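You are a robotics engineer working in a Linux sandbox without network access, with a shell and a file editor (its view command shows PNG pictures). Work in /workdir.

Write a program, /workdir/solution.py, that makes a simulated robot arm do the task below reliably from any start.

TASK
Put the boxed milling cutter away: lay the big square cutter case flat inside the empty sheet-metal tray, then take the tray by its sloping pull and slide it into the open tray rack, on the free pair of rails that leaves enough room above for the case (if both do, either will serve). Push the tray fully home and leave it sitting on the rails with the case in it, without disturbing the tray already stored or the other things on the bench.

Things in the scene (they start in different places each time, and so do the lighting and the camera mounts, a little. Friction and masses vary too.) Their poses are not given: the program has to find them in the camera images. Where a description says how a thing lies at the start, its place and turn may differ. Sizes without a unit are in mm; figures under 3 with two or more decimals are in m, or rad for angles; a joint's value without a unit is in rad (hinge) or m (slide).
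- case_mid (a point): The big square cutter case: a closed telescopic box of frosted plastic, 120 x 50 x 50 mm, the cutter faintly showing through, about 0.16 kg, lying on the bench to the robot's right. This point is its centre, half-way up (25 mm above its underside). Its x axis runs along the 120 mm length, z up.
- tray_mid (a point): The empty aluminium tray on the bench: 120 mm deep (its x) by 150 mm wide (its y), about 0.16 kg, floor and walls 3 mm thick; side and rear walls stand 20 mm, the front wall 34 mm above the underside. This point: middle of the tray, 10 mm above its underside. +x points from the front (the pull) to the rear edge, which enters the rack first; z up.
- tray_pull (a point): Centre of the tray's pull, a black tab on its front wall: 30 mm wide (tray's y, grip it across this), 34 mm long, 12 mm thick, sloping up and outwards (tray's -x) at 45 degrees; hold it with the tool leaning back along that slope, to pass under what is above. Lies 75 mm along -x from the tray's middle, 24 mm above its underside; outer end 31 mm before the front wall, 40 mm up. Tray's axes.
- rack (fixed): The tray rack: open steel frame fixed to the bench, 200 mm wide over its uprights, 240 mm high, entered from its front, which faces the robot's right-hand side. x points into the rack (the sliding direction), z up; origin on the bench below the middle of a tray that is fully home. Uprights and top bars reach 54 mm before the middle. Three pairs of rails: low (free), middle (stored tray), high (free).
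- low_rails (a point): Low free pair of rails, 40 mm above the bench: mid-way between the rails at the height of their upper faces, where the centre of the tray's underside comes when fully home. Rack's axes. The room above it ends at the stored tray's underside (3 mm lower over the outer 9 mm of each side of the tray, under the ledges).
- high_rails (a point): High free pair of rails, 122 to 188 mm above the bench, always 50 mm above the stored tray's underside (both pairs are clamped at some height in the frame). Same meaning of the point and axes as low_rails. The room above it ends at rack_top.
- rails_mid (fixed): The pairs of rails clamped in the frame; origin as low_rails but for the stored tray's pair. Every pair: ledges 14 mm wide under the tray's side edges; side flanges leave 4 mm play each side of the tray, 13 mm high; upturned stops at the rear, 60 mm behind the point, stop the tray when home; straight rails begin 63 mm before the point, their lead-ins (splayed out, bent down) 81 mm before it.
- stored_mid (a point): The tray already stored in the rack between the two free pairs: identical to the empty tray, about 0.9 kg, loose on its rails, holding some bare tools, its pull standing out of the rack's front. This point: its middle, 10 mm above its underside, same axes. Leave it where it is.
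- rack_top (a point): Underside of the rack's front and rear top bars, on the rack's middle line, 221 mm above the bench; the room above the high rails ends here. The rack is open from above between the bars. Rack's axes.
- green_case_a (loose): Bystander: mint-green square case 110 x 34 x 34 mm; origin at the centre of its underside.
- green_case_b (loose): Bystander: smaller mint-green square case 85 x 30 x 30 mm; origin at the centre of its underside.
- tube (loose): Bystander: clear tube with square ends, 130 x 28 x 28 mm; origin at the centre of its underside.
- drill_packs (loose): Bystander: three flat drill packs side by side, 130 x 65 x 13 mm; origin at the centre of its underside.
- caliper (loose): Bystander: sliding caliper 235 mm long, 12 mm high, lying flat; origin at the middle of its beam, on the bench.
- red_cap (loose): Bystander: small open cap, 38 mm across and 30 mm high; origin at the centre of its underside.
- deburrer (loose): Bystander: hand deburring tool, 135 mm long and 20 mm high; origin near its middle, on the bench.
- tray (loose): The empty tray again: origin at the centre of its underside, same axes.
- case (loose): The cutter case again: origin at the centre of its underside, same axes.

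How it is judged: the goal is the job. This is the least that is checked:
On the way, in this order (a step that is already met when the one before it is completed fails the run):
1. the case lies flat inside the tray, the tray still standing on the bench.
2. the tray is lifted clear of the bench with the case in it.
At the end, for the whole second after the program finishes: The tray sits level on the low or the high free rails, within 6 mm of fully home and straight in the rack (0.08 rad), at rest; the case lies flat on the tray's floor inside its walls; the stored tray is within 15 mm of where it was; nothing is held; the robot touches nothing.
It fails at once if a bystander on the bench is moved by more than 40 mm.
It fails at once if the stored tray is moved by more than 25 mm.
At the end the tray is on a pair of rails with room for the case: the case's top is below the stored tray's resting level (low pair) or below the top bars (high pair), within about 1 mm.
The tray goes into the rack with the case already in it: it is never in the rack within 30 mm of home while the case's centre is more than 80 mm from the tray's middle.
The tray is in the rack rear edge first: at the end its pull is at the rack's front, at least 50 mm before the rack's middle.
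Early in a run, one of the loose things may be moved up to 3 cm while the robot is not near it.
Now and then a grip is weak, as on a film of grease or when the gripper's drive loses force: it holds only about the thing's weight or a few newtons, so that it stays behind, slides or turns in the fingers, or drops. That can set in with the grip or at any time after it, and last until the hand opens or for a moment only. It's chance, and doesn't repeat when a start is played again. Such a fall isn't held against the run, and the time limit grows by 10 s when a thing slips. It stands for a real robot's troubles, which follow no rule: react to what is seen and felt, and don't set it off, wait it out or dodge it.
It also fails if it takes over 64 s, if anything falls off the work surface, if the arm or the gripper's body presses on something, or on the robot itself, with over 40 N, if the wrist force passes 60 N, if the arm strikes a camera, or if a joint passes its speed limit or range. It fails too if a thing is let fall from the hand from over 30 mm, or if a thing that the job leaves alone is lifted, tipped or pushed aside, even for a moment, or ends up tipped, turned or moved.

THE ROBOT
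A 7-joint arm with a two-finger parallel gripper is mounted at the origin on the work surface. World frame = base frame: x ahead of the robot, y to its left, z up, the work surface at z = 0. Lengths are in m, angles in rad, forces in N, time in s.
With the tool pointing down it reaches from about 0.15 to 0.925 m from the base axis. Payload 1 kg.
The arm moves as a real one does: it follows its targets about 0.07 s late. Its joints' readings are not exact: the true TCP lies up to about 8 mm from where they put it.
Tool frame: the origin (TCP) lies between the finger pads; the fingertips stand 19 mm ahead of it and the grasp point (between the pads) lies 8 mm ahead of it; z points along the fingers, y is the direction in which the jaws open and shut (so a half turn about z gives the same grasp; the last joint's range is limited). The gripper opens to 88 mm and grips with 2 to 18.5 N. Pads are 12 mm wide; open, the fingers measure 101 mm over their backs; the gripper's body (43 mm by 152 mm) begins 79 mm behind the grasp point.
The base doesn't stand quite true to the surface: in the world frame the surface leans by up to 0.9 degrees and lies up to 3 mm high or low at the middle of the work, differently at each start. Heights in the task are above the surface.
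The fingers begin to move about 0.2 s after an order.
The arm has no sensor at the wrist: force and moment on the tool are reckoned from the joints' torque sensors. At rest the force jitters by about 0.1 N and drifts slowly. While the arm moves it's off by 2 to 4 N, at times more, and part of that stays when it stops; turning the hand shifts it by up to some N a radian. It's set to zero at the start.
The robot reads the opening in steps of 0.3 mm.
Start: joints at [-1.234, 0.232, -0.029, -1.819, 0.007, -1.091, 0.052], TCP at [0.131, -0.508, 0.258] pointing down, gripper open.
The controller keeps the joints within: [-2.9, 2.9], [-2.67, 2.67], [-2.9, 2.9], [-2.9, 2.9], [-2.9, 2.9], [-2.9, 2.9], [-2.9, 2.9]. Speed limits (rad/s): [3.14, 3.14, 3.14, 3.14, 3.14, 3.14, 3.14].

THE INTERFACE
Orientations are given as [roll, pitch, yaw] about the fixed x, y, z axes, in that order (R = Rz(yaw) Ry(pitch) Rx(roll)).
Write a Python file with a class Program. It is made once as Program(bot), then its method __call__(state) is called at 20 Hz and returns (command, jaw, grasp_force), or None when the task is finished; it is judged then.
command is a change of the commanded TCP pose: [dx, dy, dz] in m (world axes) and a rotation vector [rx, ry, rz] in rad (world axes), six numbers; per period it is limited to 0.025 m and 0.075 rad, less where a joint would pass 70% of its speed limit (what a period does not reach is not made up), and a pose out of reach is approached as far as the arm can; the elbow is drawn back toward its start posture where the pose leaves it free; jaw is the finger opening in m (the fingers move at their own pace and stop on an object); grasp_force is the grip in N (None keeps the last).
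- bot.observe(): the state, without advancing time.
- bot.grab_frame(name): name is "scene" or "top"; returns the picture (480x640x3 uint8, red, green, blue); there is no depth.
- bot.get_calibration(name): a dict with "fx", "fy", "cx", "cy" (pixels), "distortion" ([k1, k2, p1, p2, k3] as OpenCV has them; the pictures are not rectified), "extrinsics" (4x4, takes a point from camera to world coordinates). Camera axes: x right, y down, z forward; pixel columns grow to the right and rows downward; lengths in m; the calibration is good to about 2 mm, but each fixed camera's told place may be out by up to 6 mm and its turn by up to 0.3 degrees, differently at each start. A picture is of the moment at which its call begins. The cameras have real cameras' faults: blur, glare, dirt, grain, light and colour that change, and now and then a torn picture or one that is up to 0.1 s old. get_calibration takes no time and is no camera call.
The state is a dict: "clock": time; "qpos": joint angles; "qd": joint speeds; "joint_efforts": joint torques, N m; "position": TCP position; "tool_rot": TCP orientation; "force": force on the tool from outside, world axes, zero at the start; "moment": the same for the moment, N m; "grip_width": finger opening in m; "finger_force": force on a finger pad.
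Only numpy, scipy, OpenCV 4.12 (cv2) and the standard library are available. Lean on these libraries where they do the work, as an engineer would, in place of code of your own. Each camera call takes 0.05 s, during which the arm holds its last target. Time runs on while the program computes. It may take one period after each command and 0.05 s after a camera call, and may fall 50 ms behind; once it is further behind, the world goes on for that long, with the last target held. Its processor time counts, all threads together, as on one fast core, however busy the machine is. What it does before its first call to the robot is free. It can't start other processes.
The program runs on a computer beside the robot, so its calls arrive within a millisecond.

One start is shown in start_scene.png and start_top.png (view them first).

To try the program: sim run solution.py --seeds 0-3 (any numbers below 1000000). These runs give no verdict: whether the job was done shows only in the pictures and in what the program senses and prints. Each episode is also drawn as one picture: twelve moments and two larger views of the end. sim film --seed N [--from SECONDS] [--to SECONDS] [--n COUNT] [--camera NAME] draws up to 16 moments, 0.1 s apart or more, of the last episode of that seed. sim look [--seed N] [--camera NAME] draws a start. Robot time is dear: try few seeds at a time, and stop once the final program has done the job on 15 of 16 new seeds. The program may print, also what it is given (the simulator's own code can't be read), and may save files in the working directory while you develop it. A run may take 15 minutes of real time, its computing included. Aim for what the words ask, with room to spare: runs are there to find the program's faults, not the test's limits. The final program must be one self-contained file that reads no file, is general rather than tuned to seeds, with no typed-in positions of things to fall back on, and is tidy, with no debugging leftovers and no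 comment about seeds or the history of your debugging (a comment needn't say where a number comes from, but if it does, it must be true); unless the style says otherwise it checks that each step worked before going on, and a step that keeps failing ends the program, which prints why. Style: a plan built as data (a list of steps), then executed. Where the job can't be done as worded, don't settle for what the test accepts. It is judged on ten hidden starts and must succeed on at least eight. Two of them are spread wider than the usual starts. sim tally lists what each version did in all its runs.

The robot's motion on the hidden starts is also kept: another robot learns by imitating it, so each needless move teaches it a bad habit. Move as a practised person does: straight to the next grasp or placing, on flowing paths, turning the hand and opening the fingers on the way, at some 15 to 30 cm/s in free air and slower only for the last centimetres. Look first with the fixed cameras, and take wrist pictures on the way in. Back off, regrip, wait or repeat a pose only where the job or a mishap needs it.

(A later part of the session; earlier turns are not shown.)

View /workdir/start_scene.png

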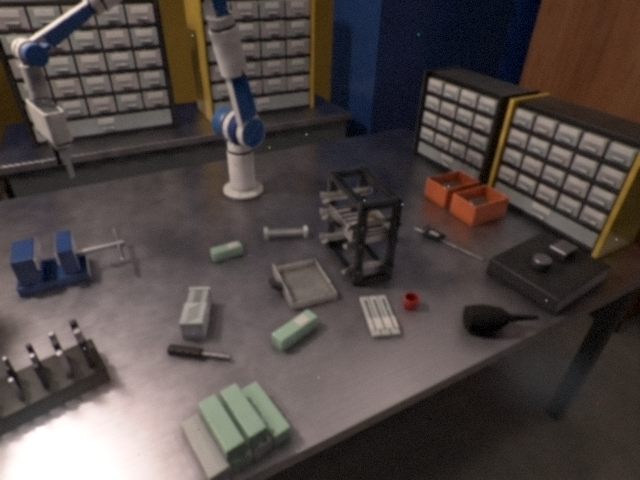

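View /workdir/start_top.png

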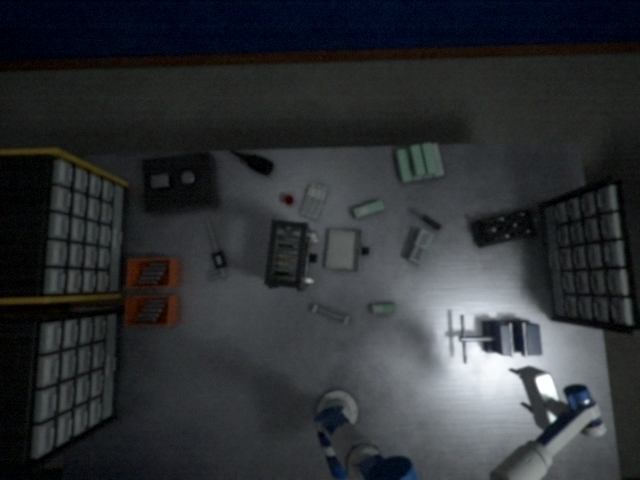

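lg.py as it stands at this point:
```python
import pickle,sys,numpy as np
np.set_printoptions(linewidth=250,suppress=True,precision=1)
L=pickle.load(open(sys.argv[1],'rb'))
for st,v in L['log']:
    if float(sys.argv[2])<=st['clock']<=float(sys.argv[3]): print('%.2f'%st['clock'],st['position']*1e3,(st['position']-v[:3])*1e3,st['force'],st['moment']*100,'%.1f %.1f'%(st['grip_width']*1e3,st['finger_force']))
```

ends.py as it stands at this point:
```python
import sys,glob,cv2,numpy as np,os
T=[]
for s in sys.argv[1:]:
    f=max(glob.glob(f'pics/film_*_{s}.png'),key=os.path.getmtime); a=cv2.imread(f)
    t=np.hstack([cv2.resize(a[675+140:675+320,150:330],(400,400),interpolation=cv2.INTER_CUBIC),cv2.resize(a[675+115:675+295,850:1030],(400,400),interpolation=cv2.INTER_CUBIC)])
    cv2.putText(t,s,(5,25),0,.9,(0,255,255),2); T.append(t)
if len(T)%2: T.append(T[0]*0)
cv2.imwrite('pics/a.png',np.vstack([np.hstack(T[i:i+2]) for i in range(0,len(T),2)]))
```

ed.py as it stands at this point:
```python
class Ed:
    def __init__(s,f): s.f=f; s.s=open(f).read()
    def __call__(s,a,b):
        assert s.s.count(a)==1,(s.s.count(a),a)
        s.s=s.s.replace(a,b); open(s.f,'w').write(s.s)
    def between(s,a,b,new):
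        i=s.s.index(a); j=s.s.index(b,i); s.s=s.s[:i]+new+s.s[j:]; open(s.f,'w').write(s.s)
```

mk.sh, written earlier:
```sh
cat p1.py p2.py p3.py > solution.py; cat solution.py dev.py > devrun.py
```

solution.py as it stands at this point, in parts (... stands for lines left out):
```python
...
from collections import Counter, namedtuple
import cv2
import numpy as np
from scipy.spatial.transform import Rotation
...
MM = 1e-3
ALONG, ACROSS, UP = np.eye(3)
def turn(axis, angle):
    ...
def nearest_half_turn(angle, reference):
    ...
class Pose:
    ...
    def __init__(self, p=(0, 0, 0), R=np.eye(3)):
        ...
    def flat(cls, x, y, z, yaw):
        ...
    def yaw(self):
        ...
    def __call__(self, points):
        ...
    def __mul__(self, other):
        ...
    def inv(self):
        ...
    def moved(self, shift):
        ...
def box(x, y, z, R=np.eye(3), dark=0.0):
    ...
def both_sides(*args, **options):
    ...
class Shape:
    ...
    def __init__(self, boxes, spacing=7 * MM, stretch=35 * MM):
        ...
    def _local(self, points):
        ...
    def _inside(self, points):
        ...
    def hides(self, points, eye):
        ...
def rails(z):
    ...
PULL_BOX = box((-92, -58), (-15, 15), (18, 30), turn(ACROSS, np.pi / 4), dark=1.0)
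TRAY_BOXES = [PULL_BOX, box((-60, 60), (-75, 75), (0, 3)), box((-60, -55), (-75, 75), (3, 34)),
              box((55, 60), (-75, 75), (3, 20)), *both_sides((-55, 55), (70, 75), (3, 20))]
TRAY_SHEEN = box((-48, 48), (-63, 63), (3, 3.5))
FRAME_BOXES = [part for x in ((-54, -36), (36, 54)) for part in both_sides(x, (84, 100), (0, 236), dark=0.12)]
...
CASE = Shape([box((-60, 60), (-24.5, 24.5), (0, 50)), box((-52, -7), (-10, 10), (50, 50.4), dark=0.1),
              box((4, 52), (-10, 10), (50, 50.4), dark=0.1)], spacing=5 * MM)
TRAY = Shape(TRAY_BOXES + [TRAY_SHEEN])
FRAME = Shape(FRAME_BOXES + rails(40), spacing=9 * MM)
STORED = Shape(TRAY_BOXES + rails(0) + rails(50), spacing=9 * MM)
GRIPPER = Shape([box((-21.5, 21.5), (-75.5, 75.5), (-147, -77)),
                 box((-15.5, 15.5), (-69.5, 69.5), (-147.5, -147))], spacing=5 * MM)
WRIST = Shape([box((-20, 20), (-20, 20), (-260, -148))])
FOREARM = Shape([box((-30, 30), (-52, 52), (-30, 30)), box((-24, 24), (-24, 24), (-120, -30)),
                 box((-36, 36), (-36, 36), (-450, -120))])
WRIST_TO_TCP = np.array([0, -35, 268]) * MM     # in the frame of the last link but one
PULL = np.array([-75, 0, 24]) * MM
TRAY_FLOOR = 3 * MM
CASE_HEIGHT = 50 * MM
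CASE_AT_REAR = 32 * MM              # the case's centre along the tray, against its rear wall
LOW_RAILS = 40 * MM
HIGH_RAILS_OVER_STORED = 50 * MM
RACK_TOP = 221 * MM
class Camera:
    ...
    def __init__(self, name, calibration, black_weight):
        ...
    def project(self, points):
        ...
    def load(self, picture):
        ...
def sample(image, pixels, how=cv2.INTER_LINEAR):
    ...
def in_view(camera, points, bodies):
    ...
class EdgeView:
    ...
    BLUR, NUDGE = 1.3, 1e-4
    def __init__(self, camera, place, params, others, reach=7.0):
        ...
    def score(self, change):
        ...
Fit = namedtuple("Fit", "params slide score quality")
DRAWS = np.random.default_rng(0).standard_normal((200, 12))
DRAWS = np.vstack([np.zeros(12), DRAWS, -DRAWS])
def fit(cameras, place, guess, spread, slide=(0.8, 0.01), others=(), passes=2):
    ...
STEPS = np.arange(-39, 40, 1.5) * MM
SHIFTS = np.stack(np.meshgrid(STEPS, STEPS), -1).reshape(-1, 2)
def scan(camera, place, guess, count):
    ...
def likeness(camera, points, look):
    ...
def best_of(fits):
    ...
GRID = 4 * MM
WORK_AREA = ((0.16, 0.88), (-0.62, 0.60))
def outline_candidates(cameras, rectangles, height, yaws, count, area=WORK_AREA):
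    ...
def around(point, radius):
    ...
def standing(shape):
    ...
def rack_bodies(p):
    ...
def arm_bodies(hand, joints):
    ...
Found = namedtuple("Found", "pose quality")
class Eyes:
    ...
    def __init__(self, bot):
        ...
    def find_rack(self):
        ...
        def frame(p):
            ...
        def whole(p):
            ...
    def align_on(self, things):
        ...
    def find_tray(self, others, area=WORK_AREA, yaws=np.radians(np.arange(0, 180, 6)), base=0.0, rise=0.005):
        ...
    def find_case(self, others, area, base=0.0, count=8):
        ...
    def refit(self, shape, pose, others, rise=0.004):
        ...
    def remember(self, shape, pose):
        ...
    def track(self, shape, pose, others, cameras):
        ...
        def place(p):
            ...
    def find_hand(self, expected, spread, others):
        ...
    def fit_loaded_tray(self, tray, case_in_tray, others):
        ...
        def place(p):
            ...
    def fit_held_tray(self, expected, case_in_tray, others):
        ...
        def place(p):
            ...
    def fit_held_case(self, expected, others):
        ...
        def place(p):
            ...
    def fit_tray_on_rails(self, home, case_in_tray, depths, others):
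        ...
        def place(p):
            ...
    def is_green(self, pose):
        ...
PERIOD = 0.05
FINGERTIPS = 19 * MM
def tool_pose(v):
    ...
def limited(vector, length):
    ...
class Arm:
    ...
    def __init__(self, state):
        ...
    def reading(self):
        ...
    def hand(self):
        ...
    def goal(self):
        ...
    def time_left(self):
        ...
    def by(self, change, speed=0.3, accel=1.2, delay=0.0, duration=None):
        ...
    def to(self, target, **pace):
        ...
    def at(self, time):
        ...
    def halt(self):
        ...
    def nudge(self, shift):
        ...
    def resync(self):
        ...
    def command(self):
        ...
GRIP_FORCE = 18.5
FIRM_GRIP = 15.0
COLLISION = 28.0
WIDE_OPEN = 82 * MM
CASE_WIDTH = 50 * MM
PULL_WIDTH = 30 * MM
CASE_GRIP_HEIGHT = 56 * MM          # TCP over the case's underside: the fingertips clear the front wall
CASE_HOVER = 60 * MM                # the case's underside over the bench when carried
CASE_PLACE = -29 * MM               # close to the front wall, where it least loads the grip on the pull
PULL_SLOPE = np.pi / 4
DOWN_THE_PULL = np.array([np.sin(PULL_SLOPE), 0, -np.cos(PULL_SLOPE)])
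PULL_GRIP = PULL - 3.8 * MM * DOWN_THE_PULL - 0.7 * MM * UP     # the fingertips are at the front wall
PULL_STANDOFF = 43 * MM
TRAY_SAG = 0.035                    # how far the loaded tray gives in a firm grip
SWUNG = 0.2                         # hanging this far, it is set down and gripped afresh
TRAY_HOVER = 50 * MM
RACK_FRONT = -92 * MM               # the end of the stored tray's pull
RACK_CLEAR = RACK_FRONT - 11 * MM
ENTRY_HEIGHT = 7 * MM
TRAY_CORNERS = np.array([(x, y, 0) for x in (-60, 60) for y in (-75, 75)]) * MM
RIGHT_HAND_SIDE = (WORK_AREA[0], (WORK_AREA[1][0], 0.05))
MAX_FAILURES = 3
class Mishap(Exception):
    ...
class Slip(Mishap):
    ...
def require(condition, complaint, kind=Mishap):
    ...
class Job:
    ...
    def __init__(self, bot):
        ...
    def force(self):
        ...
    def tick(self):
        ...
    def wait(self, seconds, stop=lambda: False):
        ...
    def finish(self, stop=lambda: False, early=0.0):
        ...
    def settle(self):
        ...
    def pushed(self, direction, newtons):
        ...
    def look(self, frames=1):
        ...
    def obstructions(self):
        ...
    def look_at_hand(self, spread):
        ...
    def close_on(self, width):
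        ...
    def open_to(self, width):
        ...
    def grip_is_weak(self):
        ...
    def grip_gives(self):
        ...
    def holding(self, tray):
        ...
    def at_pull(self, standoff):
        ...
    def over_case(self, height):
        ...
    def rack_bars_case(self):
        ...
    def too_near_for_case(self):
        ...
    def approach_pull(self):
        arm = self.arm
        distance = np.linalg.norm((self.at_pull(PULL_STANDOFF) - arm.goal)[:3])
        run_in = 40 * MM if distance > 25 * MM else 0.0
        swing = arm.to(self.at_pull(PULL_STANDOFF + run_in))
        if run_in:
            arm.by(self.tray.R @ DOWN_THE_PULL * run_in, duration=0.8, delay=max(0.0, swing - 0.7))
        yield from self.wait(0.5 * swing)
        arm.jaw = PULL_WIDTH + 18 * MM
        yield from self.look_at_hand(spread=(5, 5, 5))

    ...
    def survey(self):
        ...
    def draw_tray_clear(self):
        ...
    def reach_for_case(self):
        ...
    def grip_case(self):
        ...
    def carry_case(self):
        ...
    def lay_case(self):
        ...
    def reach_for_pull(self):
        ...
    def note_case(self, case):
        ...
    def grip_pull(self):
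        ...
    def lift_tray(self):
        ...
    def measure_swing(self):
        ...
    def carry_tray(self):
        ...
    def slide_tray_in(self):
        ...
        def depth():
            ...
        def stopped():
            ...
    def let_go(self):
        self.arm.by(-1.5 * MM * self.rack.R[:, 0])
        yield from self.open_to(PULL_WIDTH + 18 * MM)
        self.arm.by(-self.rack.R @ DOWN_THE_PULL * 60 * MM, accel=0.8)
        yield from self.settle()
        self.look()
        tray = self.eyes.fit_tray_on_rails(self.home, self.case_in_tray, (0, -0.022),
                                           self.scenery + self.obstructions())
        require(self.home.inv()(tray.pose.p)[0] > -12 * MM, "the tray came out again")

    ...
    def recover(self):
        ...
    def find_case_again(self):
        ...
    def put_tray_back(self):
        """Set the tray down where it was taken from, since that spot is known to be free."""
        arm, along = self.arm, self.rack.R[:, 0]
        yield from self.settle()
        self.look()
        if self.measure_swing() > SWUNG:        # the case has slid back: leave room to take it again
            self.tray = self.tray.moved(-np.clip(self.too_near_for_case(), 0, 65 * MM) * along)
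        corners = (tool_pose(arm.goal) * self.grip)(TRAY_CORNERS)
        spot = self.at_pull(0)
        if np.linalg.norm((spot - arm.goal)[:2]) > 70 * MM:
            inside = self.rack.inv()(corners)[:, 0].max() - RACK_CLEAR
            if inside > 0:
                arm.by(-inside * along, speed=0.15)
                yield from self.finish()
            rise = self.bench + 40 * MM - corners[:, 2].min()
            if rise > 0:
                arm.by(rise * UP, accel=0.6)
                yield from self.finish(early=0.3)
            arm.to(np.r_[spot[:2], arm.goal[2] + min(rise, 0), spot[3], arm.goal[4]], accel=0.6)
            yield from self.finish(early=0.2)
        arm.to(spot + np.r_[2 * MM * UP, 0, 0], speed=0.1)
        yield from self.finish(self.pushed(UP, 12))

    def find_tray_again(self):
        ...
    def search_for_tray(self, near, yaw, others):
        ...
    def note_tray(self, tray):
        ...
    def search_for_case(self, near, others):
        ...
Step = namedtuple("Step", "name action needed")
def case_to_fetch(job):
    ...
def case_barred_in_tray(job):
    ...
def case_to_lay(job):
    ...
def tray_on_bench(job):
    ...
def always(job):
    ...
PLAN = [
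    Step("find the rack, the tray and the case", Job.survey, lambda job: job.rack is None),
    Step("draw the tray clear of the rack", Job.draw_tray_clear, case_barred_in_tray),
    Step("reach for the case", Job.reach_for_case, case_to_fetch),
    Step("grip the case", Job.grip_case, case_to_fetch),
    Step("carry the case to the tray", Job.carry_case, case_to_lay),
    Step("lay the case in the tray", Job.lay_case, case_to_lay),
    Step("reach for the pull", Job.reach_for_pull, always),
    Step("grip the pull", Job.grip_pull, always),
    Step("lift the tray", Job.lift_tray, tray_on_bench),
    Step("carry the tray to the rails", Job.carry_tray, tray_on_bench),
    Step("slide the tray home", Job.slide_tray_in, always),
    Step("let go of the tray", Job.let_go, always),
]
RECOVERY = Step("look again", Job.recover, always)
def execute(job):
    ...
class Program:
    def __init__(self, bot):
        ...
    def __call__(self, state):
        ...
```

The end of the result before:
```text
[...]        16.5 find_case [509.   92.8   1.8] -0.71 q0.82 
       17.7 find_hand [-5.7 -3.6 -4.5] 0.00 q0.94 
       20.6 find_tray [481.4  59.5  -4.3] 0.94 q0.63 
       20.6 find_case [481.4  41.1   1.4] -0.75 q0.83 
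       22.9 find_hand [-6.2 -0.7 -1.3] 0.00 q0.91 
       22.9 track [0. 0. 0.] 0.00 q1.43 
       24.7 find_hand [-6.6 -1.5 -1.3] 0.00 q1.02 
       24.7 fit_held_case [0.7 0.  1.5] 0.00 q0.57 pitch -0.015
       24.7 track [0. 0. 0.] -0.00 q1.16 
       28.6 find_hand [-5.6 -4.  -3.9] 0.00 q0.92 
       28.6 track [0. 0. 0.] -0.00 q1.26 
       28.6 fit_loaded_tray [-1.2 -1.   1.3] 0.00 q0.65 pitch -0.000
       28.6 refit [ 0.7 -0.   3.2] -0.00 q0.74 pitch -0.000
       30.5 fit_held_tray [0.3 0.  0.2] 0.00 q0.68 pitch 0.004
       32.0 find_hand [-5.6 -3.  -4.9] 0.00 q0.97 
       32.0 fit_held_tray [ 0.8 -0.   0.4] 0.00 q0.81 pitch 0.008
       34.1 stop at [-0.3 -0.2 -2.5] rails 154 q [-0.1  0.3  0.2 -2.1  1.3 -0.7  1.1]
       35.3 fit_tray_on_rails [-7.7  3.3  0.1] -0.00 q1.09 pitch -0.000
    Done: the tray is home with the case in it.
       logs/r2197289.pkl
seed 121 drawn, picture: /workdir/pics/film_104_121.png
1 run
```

```bash
cd /workdir && python3 lg.py logs/r2192955.pkl 11.55 12.3;echo; python3 lg.py logs/r2192955.pkl 15.3 16.0; echo; python3 lg.py logs/r2192955.pkl 21.9 23.6; python3 ends.py 127 111 121 123 125 126
```

View /workdir/pics/a.png

```text
11.58 [ 442.8 -163.1   30.8] [-0.1  0.7 -0.4] [-0.1 -1.6  2.1] [-23.5  10.    1.7] 44.0 0.1
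11.63 [ 442.9 -163.2   30.7] [ 0.   0.6 -0.5] [ 0.6 -2.1  2.5] [-27.9  -1.  -12.1] 36.5 0.5
11.68 [ 442.8 -163.1   30.7] [-0.1  0.6 -0.5] [-1.3 -1.6  2.5] [-15.5  -2.5  10.2] 30.0 18.5
11.73 [ 442.8 -163.1   30.7] [-0.1  0.6 -1.1] [ 0.1 -1.4  2.2] [-16.2 -13.6  -2.5] 30.0 18.5
11.78 [ 442.6 -163.1   30.8] [-0.3  0.6 -2.6] [-0.2 -1.2  0.5] [-40.6  -4.1  -5.3] 30.0 18.5
11.83 [ 442.2 -163.3   31.7] [-0.7  0.5 -4.4] [-0.3 -1.2 -0.7] [-54.1   8.8  -2.6] 30.0 18.5
11.88 [ 442.  -163.3   34.1] [-0.9  0.4 -5.4] [-0.8 -2.1  0.4] [-39.7  18.7  15. ] 30.0 11.9
11.93 [ 441.7 -163.2   37.1] [-1.2  0.5 -2.3] [-1.  -1.7  0.6] [-15.   20.4  16.8] 30.0 8.7
11.98 [ 442.  -163.5   38.9] [-0.9  0.2 -0.6] [-0.9 -1.6  0.7] [-18.   16.3  14.4] 30.0 8.5
12.03 [ 442.2 -163.6   39.5] [-0.7  0.1  0. ] [-1.2 -1.6  0.5] [-19.7  18.3  12.2] 30.0 8.5

15.32 [ 441.7 -158.6   31.1] [ 0.3 -0.5  0. ] [ 1.9 -0.9  1.1] [-30.1  16.   -0.1] 44.0 0.2
15.37 [ 441.8 -158.5   31.1] [ 0.4 -0.3  0.1] [ 1.4 -1.   1.3] [-32.7   9.6  -4.6] 36.5 0.8
15.42 [ 441.8 -158.3   31.1] [ 0.4 -0.2  0.1] [ 0.7 -0.5  1.5] [-18.5  10.1  11.4] 30.0 18.7
15.47 [ 441.7 -158.2   31.1] [ 0.3 -0.1 -0.5] [ 1.8 -0.6  0.6] [-30.4   1.4  -4.2] 30.0 18.7
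15.52 [ 441.6 -158.2   31.2] [ 0.2 -0.1 -2.2] [ 2.  -0.2 -0.5] [-42.    4.5   0.4] 30.0 18.7
15.57 [ 441.1 -158.2   31.9] [-0.3 -0.1 -4.1] [ 1.7 -0.1 -1.8] [-57.1  14.5  -0.4] 30.0 18.7
15.62 [ 440.8 -158.2   34.1] [-0.5 -0.1 -5.3] [ 1.6 -1.3 -1. ] [-30.8   0.8 -11.5] 30.0 14.0
15.67 [ 440.4 -158.    37.2] [-1.   0.1 -2.2] [-0.  -0.9 -0.2] [-17.3  22.7  18.8] 30.0 7.1
15.72 [ 440.6 -158.3   38.9] [-0.7 -0.2 -0.4] [ 0.2 -1.1 -0. ] [-14.   19.7  18.7] 30.0 6.5
15.77 [ 440.8 -158.4   39.5] [-0.6 -0.3  0.1] [ 0.7 -0.9  0.1] [-17.2  26.7  20.4] 30.0 6.5

21.90 [463.8 -42.1  71.4] [-1.3 -7.3  0.5] [ 1.1 -1.8 -0.6] [-42.2  11.6   8.8] 29.7 18.8
21.95 [465.3 -36.   71.6] [-1.2 -6.9  0.6] [ 1.3 -2.4 -0.1] [-32.2  12.4  12.3] 29.7 18.8
22.00 [466.7 -30.3  71.6] [-1.1 -6.5  0.8] [ 0.1 -3.6  1. ] [-14.7   3.3  10.6] 29.7 18.8
22.05 [468.1 -24.8  71.7] [-0.9 -6.   1. ] [ 0.  -3.3  1.7] [ 2.1  0.4 10.7] 29.7 18.8
22.10 [469.5 -19.8  71.8] [-0.6 -5.5  1.3] [-0.7 -4.   4. ] [22.  -5.9  7.3] 29.7 18.8
22.15 [470.8 -15.1  71.9] [-0.3 -5.1  1.7] [-1.2 -3.4  5.8] [ 42.7 -11.6   5.3] 29.7 18.8
22.20 [472.1 -10.9  72. ] [ 0.1 -4.8  1.9] [-0.9 -3.1  8.2] [ 61.5 -15.    5. ] 29.7 18.8
22.25 [473.3  -7.   72.1] [ 0.5 -4.4  1.9] [-1.  -3.8 10.3] [73.4 -9.5  7.8] 29.7 18.8
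22.30 [474.4  -3.5  72.3] [ 0.8 -3.9  1.7] [-0.2 -3.6 10.9] [62.  -1.7  6.4] 29.7 18.8
22.35 [475.2  -0.5  72.5] [ 1.1 -3.5  1.3] [-0.2 -3.1  8.8] [40.9  1.8  3.8] 29.7 18.8
22.40 [475.7   2.1  72.6] [ 1.1 -2.7  1. ] [ 0.3 -2.8  6.2] [17.3  2.5  1.3] 29.7 18.8
22.45 [476.1   3.   72.7] [ 1.2 -3.1  0.9] [ -1.1 -10.3   8.9] [-23.1  31.   36.2] 29.7 18.8
22.50 [476.5   3.3  72.7] [ 1.3 -4.1  0.5] [ -1.1 -10.6   7.5] [-48.5  41.1  44.7] 29.7 18.9
22.55 [476.5   3.4  72.7] [ 1.  -5.3  0.2] [ -2.7 -12.6   7.8] [-64.7  58.1  59.9] 29.7 18.9
22.60 [476.5   3.4  72.8] [ 0.7 -6.6 -0.2] [ -3.5 -14.    8. ] [-80.4  63.3  63.6] 29.7 18.9
22.65 [476.6   3.5  72.8] [ 0.4 -7.8 -0.5] [ -4.5 -15.8   7.9] [-95.1  73.5  71.2] 29.7 19.0
22.70 [476.6   3.5  72.8] [ 0.1 -9.  -0.9] [ -5.1 -17.    7.6] [-115.1   82.4   69.5] 29.7 19.1
22.75 [476.6   3.6  72.8] [ 0.2 -8.8 -1.2] [ -5.  -17.3   6.4] [-134.8   86.2   67. ] 29.7 19.1
22.80 [476.6   3.6  72.9] [ 0.4 -8.2 -1.1] [ -3.9 -15.5   4.9] [-134.6   77.5   65.9] 29.7 19.1
22.85 [476.6   3.7  72.9] [ 0.5 -7.7 -1.1] [ -2.7 -15.2   4.9] [-134.7   65.6   59. ] 29.7 19.1
22.90 [476.6   3.6  72.9] [ 0.5 -7.5 -1.1] [ -1.2 -14.4   3.6] [-138.2   52.3   44.1] 29.7 19.1
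22.95 [477.3   4.4  73.2] [ 1.2 -6.7 -0.8] [  2.3 -11.9   0.2] [-162.4    3.9  -31.4] 33.9 5.2
23.00 [477.8   4.3  73.2] [ 1.7 -6.8 -0.7] [  1.5 -11.3   0.2] [-158.1   12.1  -15.6] 41.3 5.0
23.05 [478.9   4.   73.4] [ 2.8 -7.1 -0.5] [  4.2 -11.1  -1.3] [-170.1  -24.7  -53.8] 45.4 4.6
23.10 [479.6   3.8  73.6] [ 3.7 -6.6 -1.1] [  4.3 -10.6  -1.5] [-168.3  -25.4  -52.2] 47.2 4.4
23.15 [479.7   3.8  74. ] [ 4.1 -4.8 -2.5] [ 4.8 -9.3 -2. ] [-163.4  -26.2  -54.6] 47.5 3.8
23.20 [478.9   3.9  75.5] [ 4.  -1.9 -3.9] [ 5.  -6.1 -2.6] [-123.4  -19.1  -42.7] 47.8 2.4
23.25 [476.8   4.3  78.1] [ 2.8  2.  -5. ] [ 2.9 -2.7 -1.7] [-79.8  15.9  -5.4] 47.8 1.1
23.30 [474.5   4.3  81.6] [ 1.5  6.1 -5.7] [ 2.  -0.6 -0.4] [-44.9  20.8   4.7] 48.1 0.3
23.35 [472.4   2.9  85.8] [ 0.4  9.2 -6.1] [0.7 0.9 0.7] [-29.6  12.8   3.3] 48.1 0.0
23.40 [471.1  -0.7  90.2] [ 0.2 10.1 -6.3] [1.3 1.1 1.1] [-31.   18.2   3.9] 48.1 0.0
23.45 [470.3  -5.6  95.1] [ 0.5  9.8 -6.2] [1.  1.  1.1] [-35.4  15.9   2. ] 48.1 0.0
23.50 [469.7 -10.9  99.9] [ 0.9  8.8 -5.7] [1.  0.7 1.3] [-34.2  16.4   2.8] 48.1 0.0
23.55 [469.  -16.  104.5] [ 1.1  7.5 -5. ] [0.8 0.7 1.2] [-34.   12.2   2.1] 48.1 0.0
23.60 [468.3 -20.6 108.7] [ 1.2  6.  -4.1] [0.4 0.8 1. ] [-34.1  11.8  -0.4] 48.1 0.0
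```

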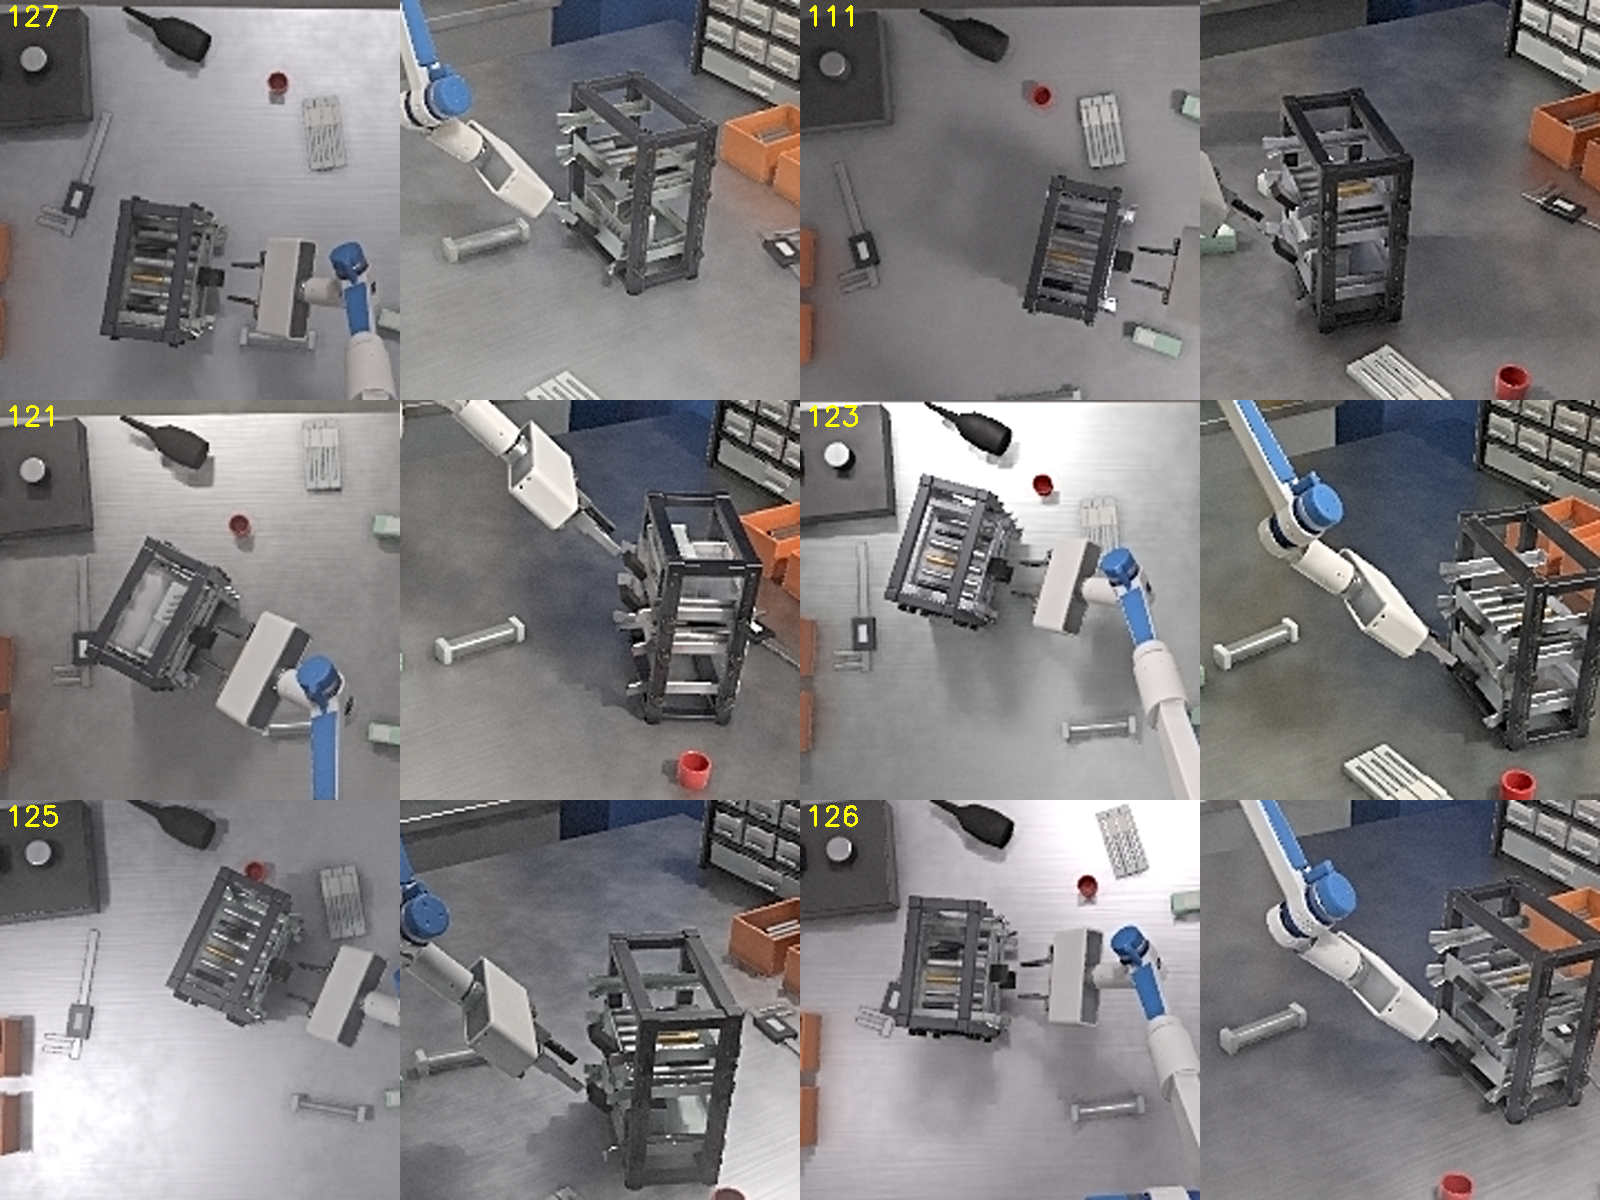

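```bash
cd /workdir && python3 - <<'E'
from ed import Ed
R=Ed('p3.py')
R("""        self.arm.by(-1.5 * MM * self.rack.R[:, 0])
        yield from self.open_to(PULL_WIDTH + 18 * MM)
        self.arm.by(-self.rack.R""","""        arm, along = self.arm, self.rack.R[:, 0]
        strain = (arm.goal[:3] - arm.hand.p) @ along
        arm.by(-0.6 * strain * along)
        yield from self.open_to(PULL_OPEN)
        arm.by(-self.rack.R""")
s=open('p3.py').read().replace("PULL_WIDTH + 18 * MM","PULL_OPEN").replace("WIDE_OPEN","CASE_OPEN")
s=s.replace("CASE_OPEN = 82 * MM\nCASE_WIDTH = 50 * MM\nPULL_WIDTH = 30 * MM\n","CASE_WIDTH, CASE_OPEN = 50 * MM, 82 * MM        # the thing, and the jaws on their way to it\nPULL_WIDTH, PULL_OPEN = 30 * MM, 48 * MM\n")
open('p3.py','w').write(s)
E
sh mk.sh; python3 -m pyflakes solution.py; awk 'length>120{print FILENAME": "FNR}' solution.py; grep -n -i -E "dbg|seed|debug" solution.py; for n in $(grep -oE "^[A-Z_]+" solution.py | sort -u) $(grep -oE "def [a-z_]+" solution.py | cut -c5- | sort -u); do [ $(grep -cw $n solution.py) -lt 2 ] && echo unused $n; done; cat p3.py
```

```text
unused F
unused S
unused __mul__


# ---------------------------------------------------------------- the job

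GRIP_FORCE = 18.5
FIRM_GRIP = 15.0
COLLISION = 28.0
CASE_WIDTH, CASE_OPEN = 50 * MM, 82 * MM        # the thing, and the jaws on their way to it
PULL_WIDTH, PULL_OPEN = 30 * MM, 48 * MM
CASE_GRIP_HEIGHT = 56 * MM          # TCP over the case's underside: the fingertips clear the front wall
CASE_HOVER = 60 * MM                # the case's underside over the bench when carried
CASE_PLACE = -29 * MM               # close to the front wall, where it least loads the grip on the pull
PULL_SLOPE = np.pi / 4
DOWN_THE_PULL = np.array([np.sin(PULL_SLOPE), 0, -np.cos(PULL_SLOPE)])
PULL_GRIP = PULL - 3.8 * MM * DOWN_THE_PULL - 0.7 * MM * UP     # the fingertips are at the front wall
PULL_STANDOFF = 43 * MM
TRAY_SAG = 0.035                    # how far the loaded tray gives in a firm grip
SWUNG = 0.2                         # hanging this far, it is set down and gripped afresh
TRAY_HOVER = 50 * MM
RACK_FRONT = -92 * MM               # the end of the stored tray's pull
RACK_CLEAR = RACK_FRONT - 11 * MM
ENTRY_HEIGHT = 7 * MM
TRAY_CORNERS = np.array([(x, y, 0) for x in (-60, 60) for y in (-75, 75)]) * MM
RIGHT_HAND_SIDE = (WORK_AREA[0], (WORK_AREA[1][0], 0.05))
MAX_FAILURES = 3


class Mishap(Exception):
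    """A step did not do what it should."""


class Slip(Mishap):
    """The grip did not hold."""


def require(condition, complaint, kind=Mishap):
    if not condition:
        raise kind(complaint)


class Job:
    """The steps of the job. Each is a generator that yields once per control period."""

    def __init__(self, bot):
        self.bot = bot
        self.eyes = Eyes(bot)
        self.arm = Arm(bot.observe())
        self.start = self.arm.reading.p
        self.usual_force = self.force
        self.rack = self.home = self.tray = self.case = None
        self.bench = 0.0                # its height under the tray
        self.scenery = []
        self.case_in_tray = None        # its pose in the tray, once it lies well there
        self.tray_on_rails = False
        self.held_width = None          # of what the fingers hold
        self.grip = None                # the held tray's pose in the hand, as last seen
        self.firm_grip = None           # the same, if it has not slipped
        self.pad_force = None           # steady as long as the lifted tray does not slip
        self.mishap = None

    # ---- waiting, feeling and looking

    @property
    def force(self):
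        return self.arm.state["force"]

    def tick(self):
        yield
        if self.held_width and self.arm.state["grip_width"] < self.held_width - 6 * MM:
            self.held_width = None
            raise Slip("it slipped out of the fingers")
        blow = np.linalg.norm(self.force - self.usual_force)
        self.usual_force = self.usual_force + (self.force - self.usual_force) * (1.0 if blow > COLLISION else 0.05)
        require(blow <= COLLISION, "the hand ran into something")

    def wait(self, seconds, stop=lambda: False):
        """Let time pass. Halts the arm and returns True as soon as stop() holds."""
        end = self.arm.time + seconds - 1e-6
        while self.arm.time < end:
            yield from self.tick()
            if stop():
                self.arm.halt()
                return True
        return False

    def finish(self, stop=lambda: False, early=0.0):
        return (yield from self.wait(self.arm.time_left - early, stop))

    def settle(self):
        yield from self.finish()
        for _ in range(6):
            before = self.arm.reading.p
            yield from self.tick()
            if np.linalg.norm(self.arm.reading.p - before) < 1.2 * MM:
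                break

    def pushed(self, direction, newtons):
        """A test for the force on the tool having grown along a direction."""
        before = self.force
        return lambda: (self.force - before) @ direction > newtons

    def look(self, frames=1):
        for camera in self.eyes.cameras:
            pictures = [self.bot.grab_frame(camera.name) for _ in range(frames)]
            camera.load(np.mean(pictures, axis=0, dtype=np.float32))
        self.arm.state = self.bot.observe()

    def obstructions(self):
        hand = self.arm.hand
        return [(GRIPPER, hand), *arm_bodies(hand, self.arm.state["qpos"])]

    def look_at_hand(self, spread):
        """Come to rest, take pictures, and learn from them where the hand really is."""
        yield from self.settle()
        self.look()
        self.arm.resync()
        hand = self.eyes.find_hand(self.arm.hand, np.array(spread) * MM, self.obstructions()[1:])
        require(hand.quality > 0.15, "the gripper can't be made out")
        self.arm.offset = hand.pose.p - self.arm.reading.p

    def close_on(self, width):
        """Wait for the closing fingers to meet a thing of this width."""
        met = 0
        for _ in range(24):
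            yield from self.tick()
            met += self.arm.state["grip_width"] < width + 3 * MM
            if met > 3 or not self.grip_is_weak():
                break
        require(abs(self.arm.state["grip_width"] - width) < 4 * MM, "the fingers missed it")
        require(not self.grip_is_weak(), "the grip is weak", Slip)
        self.held_width = width

    def open_to(self, width):
        self.held_width, self.arm.jaw = None, width
        for _ in range(16):
            yield from self.tick()
            if self.arm.state["grip_width"] > width - 4 * MM:
                break

    def grip_is_weak(self):
        return self.arm.state["finger_force"] < FIRM_GRIP

    def grip_gives(self):
        return abs(self.arm.state["finger_force"] - self.pad_force) > 0.35

    def holding(self, tray):
        """The target that puts the held tray at a level pose."""
        hand = tray * self.grip.inv()
        return np.r_[hand.p, tray.yaw, np.arctan2(hand.R[:, 2] @ tray.R[:, 0], -hand.R[2, 2])]

    def at_pull(self, standoff):
        return np.r_[self.tray(PULL_GRIP - standoff * DOWN_THE_PULL), self.tray.yaw, PULL_SLOPE]

    def over_case(self, height):
        return np.r_[self.case(height * UP), nearest_half_turn(self.case.yaw, self.tray.yaw + np.pi / 2), 0]

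    def rack_bars_case(self):
        """Whether the gripper's body would meet the rack when over the case."""
        body = self.rack.inv()(tool_pose(self.over_case(0))(GRIPPER.points))
        return np.any((body[:, 0] > RACK_FRONT) & (np.abs(body[:, 1]) < 110 * MM))

    def too_near_for_case(self):
        """How far the tray must come away from the rack for the hand to reach a case at its rear."""
        return self.rack.inv()(self.tray.p)[0] + CASE_AT_REAR + GRIPPER.half.max() - RACK_CLEAR

    def approach_pull(self):
        arm = self.arm
        distance = np.linalg.norm((self.at_pull(PULL_STANDOFF) - arm.goal)[:3])
        run_in = 40 * MM if distance > 25 * MM else 0.0
        swing = arm.to(self.at_pull(PULL_STANDOFF + run_in))
        if run_in:
            arm.by(self.tray.R @ DOWN_THE_PULL * run_in, duration=0.8, delay=max(0.0, swing - 0.7))
        yield from self.wait(0.5 * swing)
        arm.jaw = PULL_OPEN
        yield from self.look_at_hand(spread=(5, 5, 5))

    # ---- the steps

    def survey(self):
        self.look(frames=2)
        rack, stored = self.eyes.find_rack()
        require(rack.quality > 0.33, "no rack in sight")
        scenery = rack_bodies((*rack.pose.p, rack.pose.yaw, stored))
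        tray = self.eyes.find_tray(scenery)
        require(tray.quality > 0.42, "no tray in sight")
        case = self.eyes.find_case(scenery + [(TRAY, tray.pose)], RIGHT_HAND_SIDE)
        require(case.quality > 0.45, "no cutter case in sight")
        self.eyes.align_on([(TRAY, tray.pose), (CASE, case.pose)])
        tray, case = self.eyes.refit(TRAY, tray.pose, scenery), self.eyes.refit(CASE, case.pose, [])
        high = stored + HIGH_RAILS_OVER_STORED
        room = {LOW_RAILS: stored - 3 * MM - LOW_RAILS, high: RACK_TOP - high}
        self.rack, self.tray, self.case, self.scenery = rack.pose, tray.pose, case.pose, scenery
        self.home = self.rack.moved(max(room, key=room.get) * UP)
        self.bench, self.arm.offset[2] = self.tray.p[2], self.case.p[2]
        self.eyes.remember(TRAY, self.tray)
        self.eyes.remember(CASE, self.case)
        yield

    def draw_tray_clear(self):
        yield from self.approach_pull()
        yield from self.grip_pull()
        self.arm.by(-self.too_near_for_case() * self.rack.R[:, 0], speed=0.12)
        yield from self.finish()
        yield from self.find_tray_again()

    def reach_for_case(self):
        require(not self.rack_bars_case(), "the case lies too near the rack for the hand")
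        self.arm.jaw = CASE_OPEN
        self.arm.to(self.over_case(CASE_HEIGHT + FINGERTIPS + 25 * MM))
        yield from self.look_at_hand(spread=(8, 8, 3))
        self.case = self.eyes.track(CASE, self.case, self.obstructions(), self.eyes.cameras).pose

    def grip_case(self):
        arm = self.arm
        change = self.over_case(CASE_GRIP_HEIGHT) - arm.goal
        aside = arm.by(change * (1, 1, 0, 1, 1))
        arm.by(change[2] * UP, accel=0.8, delay=max(0.0, aside - 0.3))
        blocked = self.pushed(UP, 10)
        require(not (yield from self.finish(blocked, early=0.1)), "a finger struck something")
        arm.jaw = 0.0
        if np.linalg.norm((self.tray.p - self.case.p)[:2]) > 0.15:
            yield from self.wait(0.1)
            self.look()
            self.tray = self.eyes.track(TRAY, self.tray, self.obstructions(), self.eyes.cameras).pose
        yield from self.close_on(CASE_WIDTH)

    def carry_case(self):
        arm = self.arm
        over = self.tray((CASE_PLACE + 6 * MM, 0, CASE_HOVER + CASE_GRIP_HEIGHT))
        lift = arm.by((over[2] - arm.goal[2]) * UP, accel=0.9)
        arm.to(np.r_[over, self.tray.yaw + np.pi / 2, 0], delay=0.6 * lift)
        # From here the height and the distance from the scene camera are hard to tell apart,
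        # and the arm's own reckoning of the height is the better one.
        yield from self.look_at_hand(spread=(3, 3, 0.1))

    def lay_case(self):
        arm, others = self.arm, self.obstructions()
        upright = Pose.flat(*(arm.hand.p - CASE_GRIP_HEIGHT * UP), arm.goal[3])
        case = self.eyes.fit_held_case(upright, others).pose
        self.tray = tray = self.eyes.track(TRAY, self.tray, others + [(CASE, case)], [self.eyes.scene]).pose
        error = tray.inv()(upright.p) - (CASE_PLACE + 6 * MM, 0, TRAY_FLOOR)
        if abs(case.R[2, 0]) > 0.07:                        # the raised end has met a side wall
            error[1] += 5 * MM * np.sign(case.R[2, 0])
        aside = arm.by(np.r_[-error * (1, 1, 0) @ tray.R.T, tray.yaw + np.pi / 2 - arm.goal[3], 0], accel=0.8)
        drop = arm.by((20 * MM - error[2]) * UP, accel=0.6, delay=max(0.0, aside - 0.3))
        arm.by((-6 * MM * ALONG - 15 * MM * UP) @ tray.R.T, duration=0.55, delay=arm.time_left - 0.45 * drop)
        arm.by(-11 * MM * UP, duration=1.1, delay=arm.time_left - 0.3)
        start = arm.hand.p[2]
        yield from self.wait(arm.time_left + 0.1, self.pushed(UP, 6.5))
        slid = max(0.0, upright.p[2] - case.p[2] - 2 * MM)
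        require(error[2] - (start - arm.hand.p[2]) < 8 * MM + slid, "the case caught on the tray's wall")
        arm.by(0.7 * MM * UP)
        yield from self.open_to(CASE_WIDTH + 10 * MM)
        self.case_in_tray = Pose.flat(CASE_PLACE, 0, TRAY_FLOOR, np.pi / 2)
        yield from self.wait(0.7 * arm.by(32 * MM * UP, accel=0.9))

    def reach_for_pull(self):
        yield from self.approach_pull()
        eyes, others = self.eyes, self.obstructions()
        if self.tray_on_rails:
            self.tray = eyes.fit_loaded_tray(self.tray, self.case_in_tray, others + self.scenery).pose
            return
        case = self.tray * self.case_in_tray
        tray = eyes.track(TRAY, self.tray, others + [(CASE, case)], eyes.cameras).pose
        tray = eyes.fit_loaded_tray(tray, tray.inv() * case, others)
        require(tray.quality > 0.35, "the tray is not where it was")
        self.tray = tray.pose
        self.note_case(eyes.refit(CASE, case, others + [(TRAY, self.tray)]))
        require(self.case_in_tray, "the case does not lie well in the tray")

    def note_case(self, case):
        """Keep a sighting of the case, and judge whether it lies flat at the front of the tray."""
        self.case = case.pose
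        inside = self.tray.inv() * case.pose
        x, y, z = inside.p
        skew = nearest_half_turn(inside.yaw, np.pi / 2) - np.pi / 2
        well = (case.quality > 0.25 and abs(x - CASE_PLACE) < 13 * MM and abs(y) < 12 * MM
                and abs(z - TRAY_FLOOR) < 7 * MM and abs(skew) < 0.25)
        self.case_in_tray = Pose.flat(x, y, TRAY_FLOOR, inside.yaw) if well else None

    def grip_pull(self):
        arm = self.arm
        # Fingertips that bear on the front wall hold the tray far better, so it is nudged along a little.
        self.tray = self.tray * Pose(2 * MM * ALONG)
        change = self.at_pull(0) - arm.goal
        inward = self.tray.R @ DOWN_THE_PULL * PULL_STANDOFF
        aside = arm.by(change - np.r_[inward, 0, 0], accel=0.6)
        arm.by(inward, speed=0.1, delay=max(0.0, aside - 0.3))
        blocked = self.pushed(-inward / PULL_STANDOFF, 10)
        require(not (yield from self.finish(blocked, early=0.05)), "a finger struck something")
        arm.jaw = 0.0
        yield from self.close_on(PULL_WIDTH)
        self.tray = Pose.flat(*self.tray.p, arm.goal[3])
        self.grip = tool_pose(arm.goal).inv() * self.tray

    def lift_tray(self):
        arm = self.arm
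        lift = arm.by(np.r_[TRAY_HOVER * UP, 0, TRAY_SAG], accel=0.5)
        self.grip = self.firm_grip = self.grip * Pose(PULL, turn(ACROSS, TRAY_SAG)) * Pose(-PULL)
        too_near = self.rack.inv()(self.tray(TRAY_CORNERS))[:, 0].max() - RACK_CLEAR
        if too_near > 0:
            arm.by(-min(too_near, 28 * MM) * self.rack.R[:, 0], duration=0.55 * lift)
        require(not (yield from self.finish(self.grip_is_weak)), "the grip went weak", Slip)
        self.pad_force = arm.state["finger_force"]
        self.look()
        require(self.measure_swing() < SWUNG, "the tray swung down in the fingers", Slip)

    def measure_swing(self):
        """Look how the tray hangs in the fingers; returns how far it has turned since it was gripped."""
        hand = self.arm.hand
        tray = self.eyes.fit_held_tray(hand * self.firm_grip, self.case_in_tray, self.obstructions())
        self.grip = hand.inv() * tray.pose
        return self.holding(self.home)[4] - PULL_SLOPE

    def carry_tray(self):
        arm = self.arm
        entry = self.home * Pose((RACK_CLEAR - 60 * MM, 0, ENTRY_HEIGHT))
        start, end = arm.goal, self.holding(entry)
        path = [tool_pose(start + u * (end - start)) * self.grip for u in np.linspace(0, 1, 9)]
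        too_near = max(self.rack.inv()(tray(TRAY_CORNERS))[:, 0].max() for tray in path) - RACK_CLEAR
        travel = arm.to(end, speed=0.28, accel=0.6)
        if too_near > 4 * MM:
            for sign, delay in ((-1, 0.0), (1, travel / 2)):
                arm.by(sign * too_near * self.rack.R[:, 0], duration=travel / 2, delay=delay)
        require(not (yield from self.finish(self.grip_gives)), "the tray is slipping", Slip)
        yield from self.look_at_hand(spread=(4, 4, 4))
        require(self.measure_swing() < SWUNG, "the tray swung down in the fingers", Slip)

    def slide_tray_in(self):
        arm, (along, across, _) = self.arm, self.rack.R.T
        left = -self.home.inv()((tool_pose(arm.goal) * self.grip).p)[0]
        if not self.tray_on_rails:
            arm.to(self.holding(self.home * Pose((-left, 0, ENTRY_HEIGHT))), accel=0.6)
        slide = arm.by((left - 8 * MM) * along, speed=0.14, accel=0.4, delay=max(0.0, arm.time_left - 0.4))
        if not self.tray_on_rails:
            arm.by(-ENTRY_HEIGHT * UP * 0.75, duration=0.2 * slide, delay=arm.time_left - 0.64 * slide)
            arm.by(-ENTRY_HEIGHT * UP * 0.25, duration=0.3 * slide, delay=arm.time_left - 0.3 * slide)
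        arm.by(18 * MM * along, duration=1.0, delay=arm.time_left - 0.35)
        yield from self.wait(0.2)
        free = self.force

        def depth():
            return self.home.inv()((arm.hand * self.grip).p)[0]

        def stopped():
            load = self.force - free
            for axis, allowed in ((across, 4.0), (UP, 6.0)):
                excess = load @ axis - np.clip(load @ axis, -allowed, allowed)
                arm.nudge(axis * np.clip(0.12 * excess, -1.0, 1.0) * MM)
            self.tray_on_rails |= depth() > -45 * MM
            return -load @ along > (8.0 if depth() > -3 * MM else 14.0)

        require((yield from self.wait(arm.time_left + 0.1, stopped)), "the tray met no stop")
        require(depth() > -8 * MM, "the tray jammed on its way in")

    def let_go(self):
        arm, along = self.arm, self.rack.R[:, 0]
        strain = (arm.goal[:3] - arm.hand.p) @ along
        arm.by(-0.6 * strain * along)
        yield from self.open_to(PULL_OPEN)
        arm.by(-self.rack.R @ DOWN_THE_PULL * 60 * MM, accel=0.8)
        yield from self.settle()
        self.look()
        tray = self.eyes.fit_tray_on_rails(self.home, self.case_in_tray, (0, -0.022),
                                           self.scenery + self.obstructions())
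        require(self.home.inv()(tray.pose.p)[0] > -12 * MM, "the tray came out again")

    # ---- after a mishap

    def recover(self):
        """Get the hand clear, then look where the things lie now."""
        arm = self.arm
        arm.halt()
        if self.rack is None:
            return
        if arm.goal[4] < PULL_SLOPE / 4:
            yield from self.find_case_again()
        else:
            if self.held_width and not self.tray_on_rails:
                yield from self.put_tray_back()
            yield from self.find_tray_again()

    def find_case_again(self):
        arm, slipped = self.arm, isinstance(self.mishap, Slip)
        carried = (arm.hand.p - self.case.p) * (1, 1, 0)
        if not self.held_width:
            arm.jaw = CASE_OPEN
        if slipped and np.linalg.norm(carried) < 25 * MM:       # it stayed behind, right under the hand
            yield from self.wait(0.2)
            return
        if slipped or self.held_width:
            self.case = self.case.moved(carried)
        aside = self.case.p + limited(self.start - self.case.p, 0.2)
        lift = arm.by(max(0.0, self.bench + CASE_HOVER + CASE_GRIP_HEIGHT - arm.goal[2]) * UP)
        arm.by((aside - arm.goal[:3]) * (1, 1, 0), delay=0.6 * lift)
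        yield from self.settle()
        self.look(frames=2)
        others = self.obstructions() + self.scenery
        self.note_tray(self.search_for_tray(self.tray.p, self.tray.yaw, others))
        if not self.held_width:
            self.search_for_case(self.case.p, others)

    def put_tray_back(self):
        """Set the tray down where it was taken from, since that spot is known to be free."""
        arm, along = self.arm, self.rack.R[:, 0]
        yield from self.settle()
        self.look()
        if self.measure_swing() > SWUNG:        # the case has slid back: leave room to take it again
            self.tray = self.tray.moved(-np.clip(self.too_near_for_case(), 0, 65 * MM) * along)
        corners = (tool_pose(arm.goal) * self.grip)(TRAY_CORNERS)
        spot = self.at_pull(0)
        if np.linalg.norm((spot - arm.goal)[:2]) > 70 * MM:
            inside = self.rack.inv()(corners)[:, 0].max() - RACK_CLEAR
            if inside > 0:
                arm.by(-inside * along, speed=0.15)
                yield from self.finish()
            rise = self.bench + 40 * MM - corners[:, 2].min()
            if rise > 0:
                arm.by(rise * UP, accel=0.6)
                yield from self.finish(early=0.3)
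            arm.to(np.r_[spot[:2], arm.goal[2] + min(rise, 0), spot[3], arm.goal[4]], accel=0.6)
            yield from self.finish(early=0.2)
        arm.to(spot + np.r_[2 * MM * UP, 0, 0], speed=0.1)
        yield from self.finish(self.pushed(UP, 12))

    def find_tray_again(self):
        arm, eyes = self.arm, self.eyes
        last_held = arm.hand.p - turn(UP, arm.goal[3]) @ PULL
        yield from self.open_to(PULL_OPEN)
        back = -turn(UP, arm.goal[3]) @ DOWN_THE_PULL * 50 * MM
        if not self.tray_on_rails and arm.goal[2] > self.bench + 0.06:
            back[2] = 0.0
        arm.by(back)
        yield from self.settle()
        self.look(frames=2)
        others = self.obstructions() + self.scenery
        tray = self.search_for_tray(last_held, arm.goal[3], others)
        fell_out = tray.quality > 0.55 and self.rack.inv()(tray.pose.p)[0] < RACK_CLEAR
        if self.tray_on_rails and not fell_out:
            self.tray = eyes.fit_tray_on_rails(self.home, self.case_in_tray, np.arange(-72, 1, 12) * MM, others).pose
        else:
            self.note_tray(tray)
            self.search_for_case(self.tray.p, others)

    def search_for_tray(self, near, yaw, others):
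        yaws = yaw + np.radians(np.arange(-60, 61, 6))
        return self.eyes.find_tray(others, around(near, 0.17), yaws, self.bench, rise=1 * MM)

    def note_tray(self, tray):
        require(tray.quality > 0.4, "no tray in sight")
        self.tray, self.tray_on_rails = tray.pose, False
        self.eyes.remember(TRAY, tray.pose)

    def search_for_case(self, near, others):
        case = self.eyes.find_case(others + [(TRAY, self.tray)], around(near, 0.17), self.bench)
        require(case.quality > 0.35, "no cutter case in sight")
        self.note_case(case)
        self.eyes.remember(CASE, case.pose)


# ---------------------------------------------------------------- the plan

Step = namedtuple("Step", "name action needed")


def case_to_fetch(job):
    return job.case_in_tray is None and job.held_width is None


def case_barred_in_tray(job):
    return case_to_fetch(job) and job.rack_bars_case() and np.linalg.norm(job.case.p - job.tray.p) < 60 * MM


def case_to_lay(job):
    return job.case_in_tray is None


def tray_on_bench(job):
    return not job.tray_on_rails


def always(job):
    return True


PLAN = [
    Step("find the rack, the tray and the case", Job.survey, lambda job: job.rack is None),
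    Step("draw the tray clear of the rack", Job.draw_tray_clear, case_barred_in_tray),
    Step("reach for the case", Job.reach_for_case, case_to_fetch),
    Step("grip the case", Job.grip_case, case_to_fetch),
    Step("carry the case to the tray", Job.carry_case, case_to_lay),
    Step("lay the case in the tray", Job.lay_case, case_to_lay),
    Step("reach for the pull", Job.reach_for_pull, always),
    Step("grip the pull", Job.grip_pull, always),
    Step("lift the tray", Job.lift_tray, tray_on_bench),
    Step("carry the tray to the rails", Job.carry_tray, tray_on_bench),
    Step("slide the tray home", Job.slide_tray_in, always),
    Step("let go of the tray", Job.let_go, always),
]
RECOVERY = Step("look again", Job.recover, always)


def execute(job):
    """Run the plan. After a mishap, look again and go through the steps that are still needed."""
    failures = Counter()
    steps = list(PLAN)
    while steps:
        step = steps.pop(0)
        try:
            if step.needed(job):
                yield from step.action(job)
        except Mishap as mishap:
            job.mishap = mishap
            failures[step.name] += 1
            print(f"{job.arm.state['clock']:.1f} s, {step.name}: {mishap}")
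            if failures[step.name] > MAX_FAILURES:
                print(f"Giving up: '{step.name}' keeps failing.")
                return
            steps = [RECOVERY, *PLAN]
    print("Done: the tray is home with the case in it.")


class Program:
    def __init__(self, bot):
        self.job = Job(bot)
        self.periods = execute(self.job)

    def __call__(self, state):
        arm = self.job.arm
        arm.state = state
        for _ in self.periods:
            return arm.command(), arm.jaw, GRIP_FORCE
        return None
```

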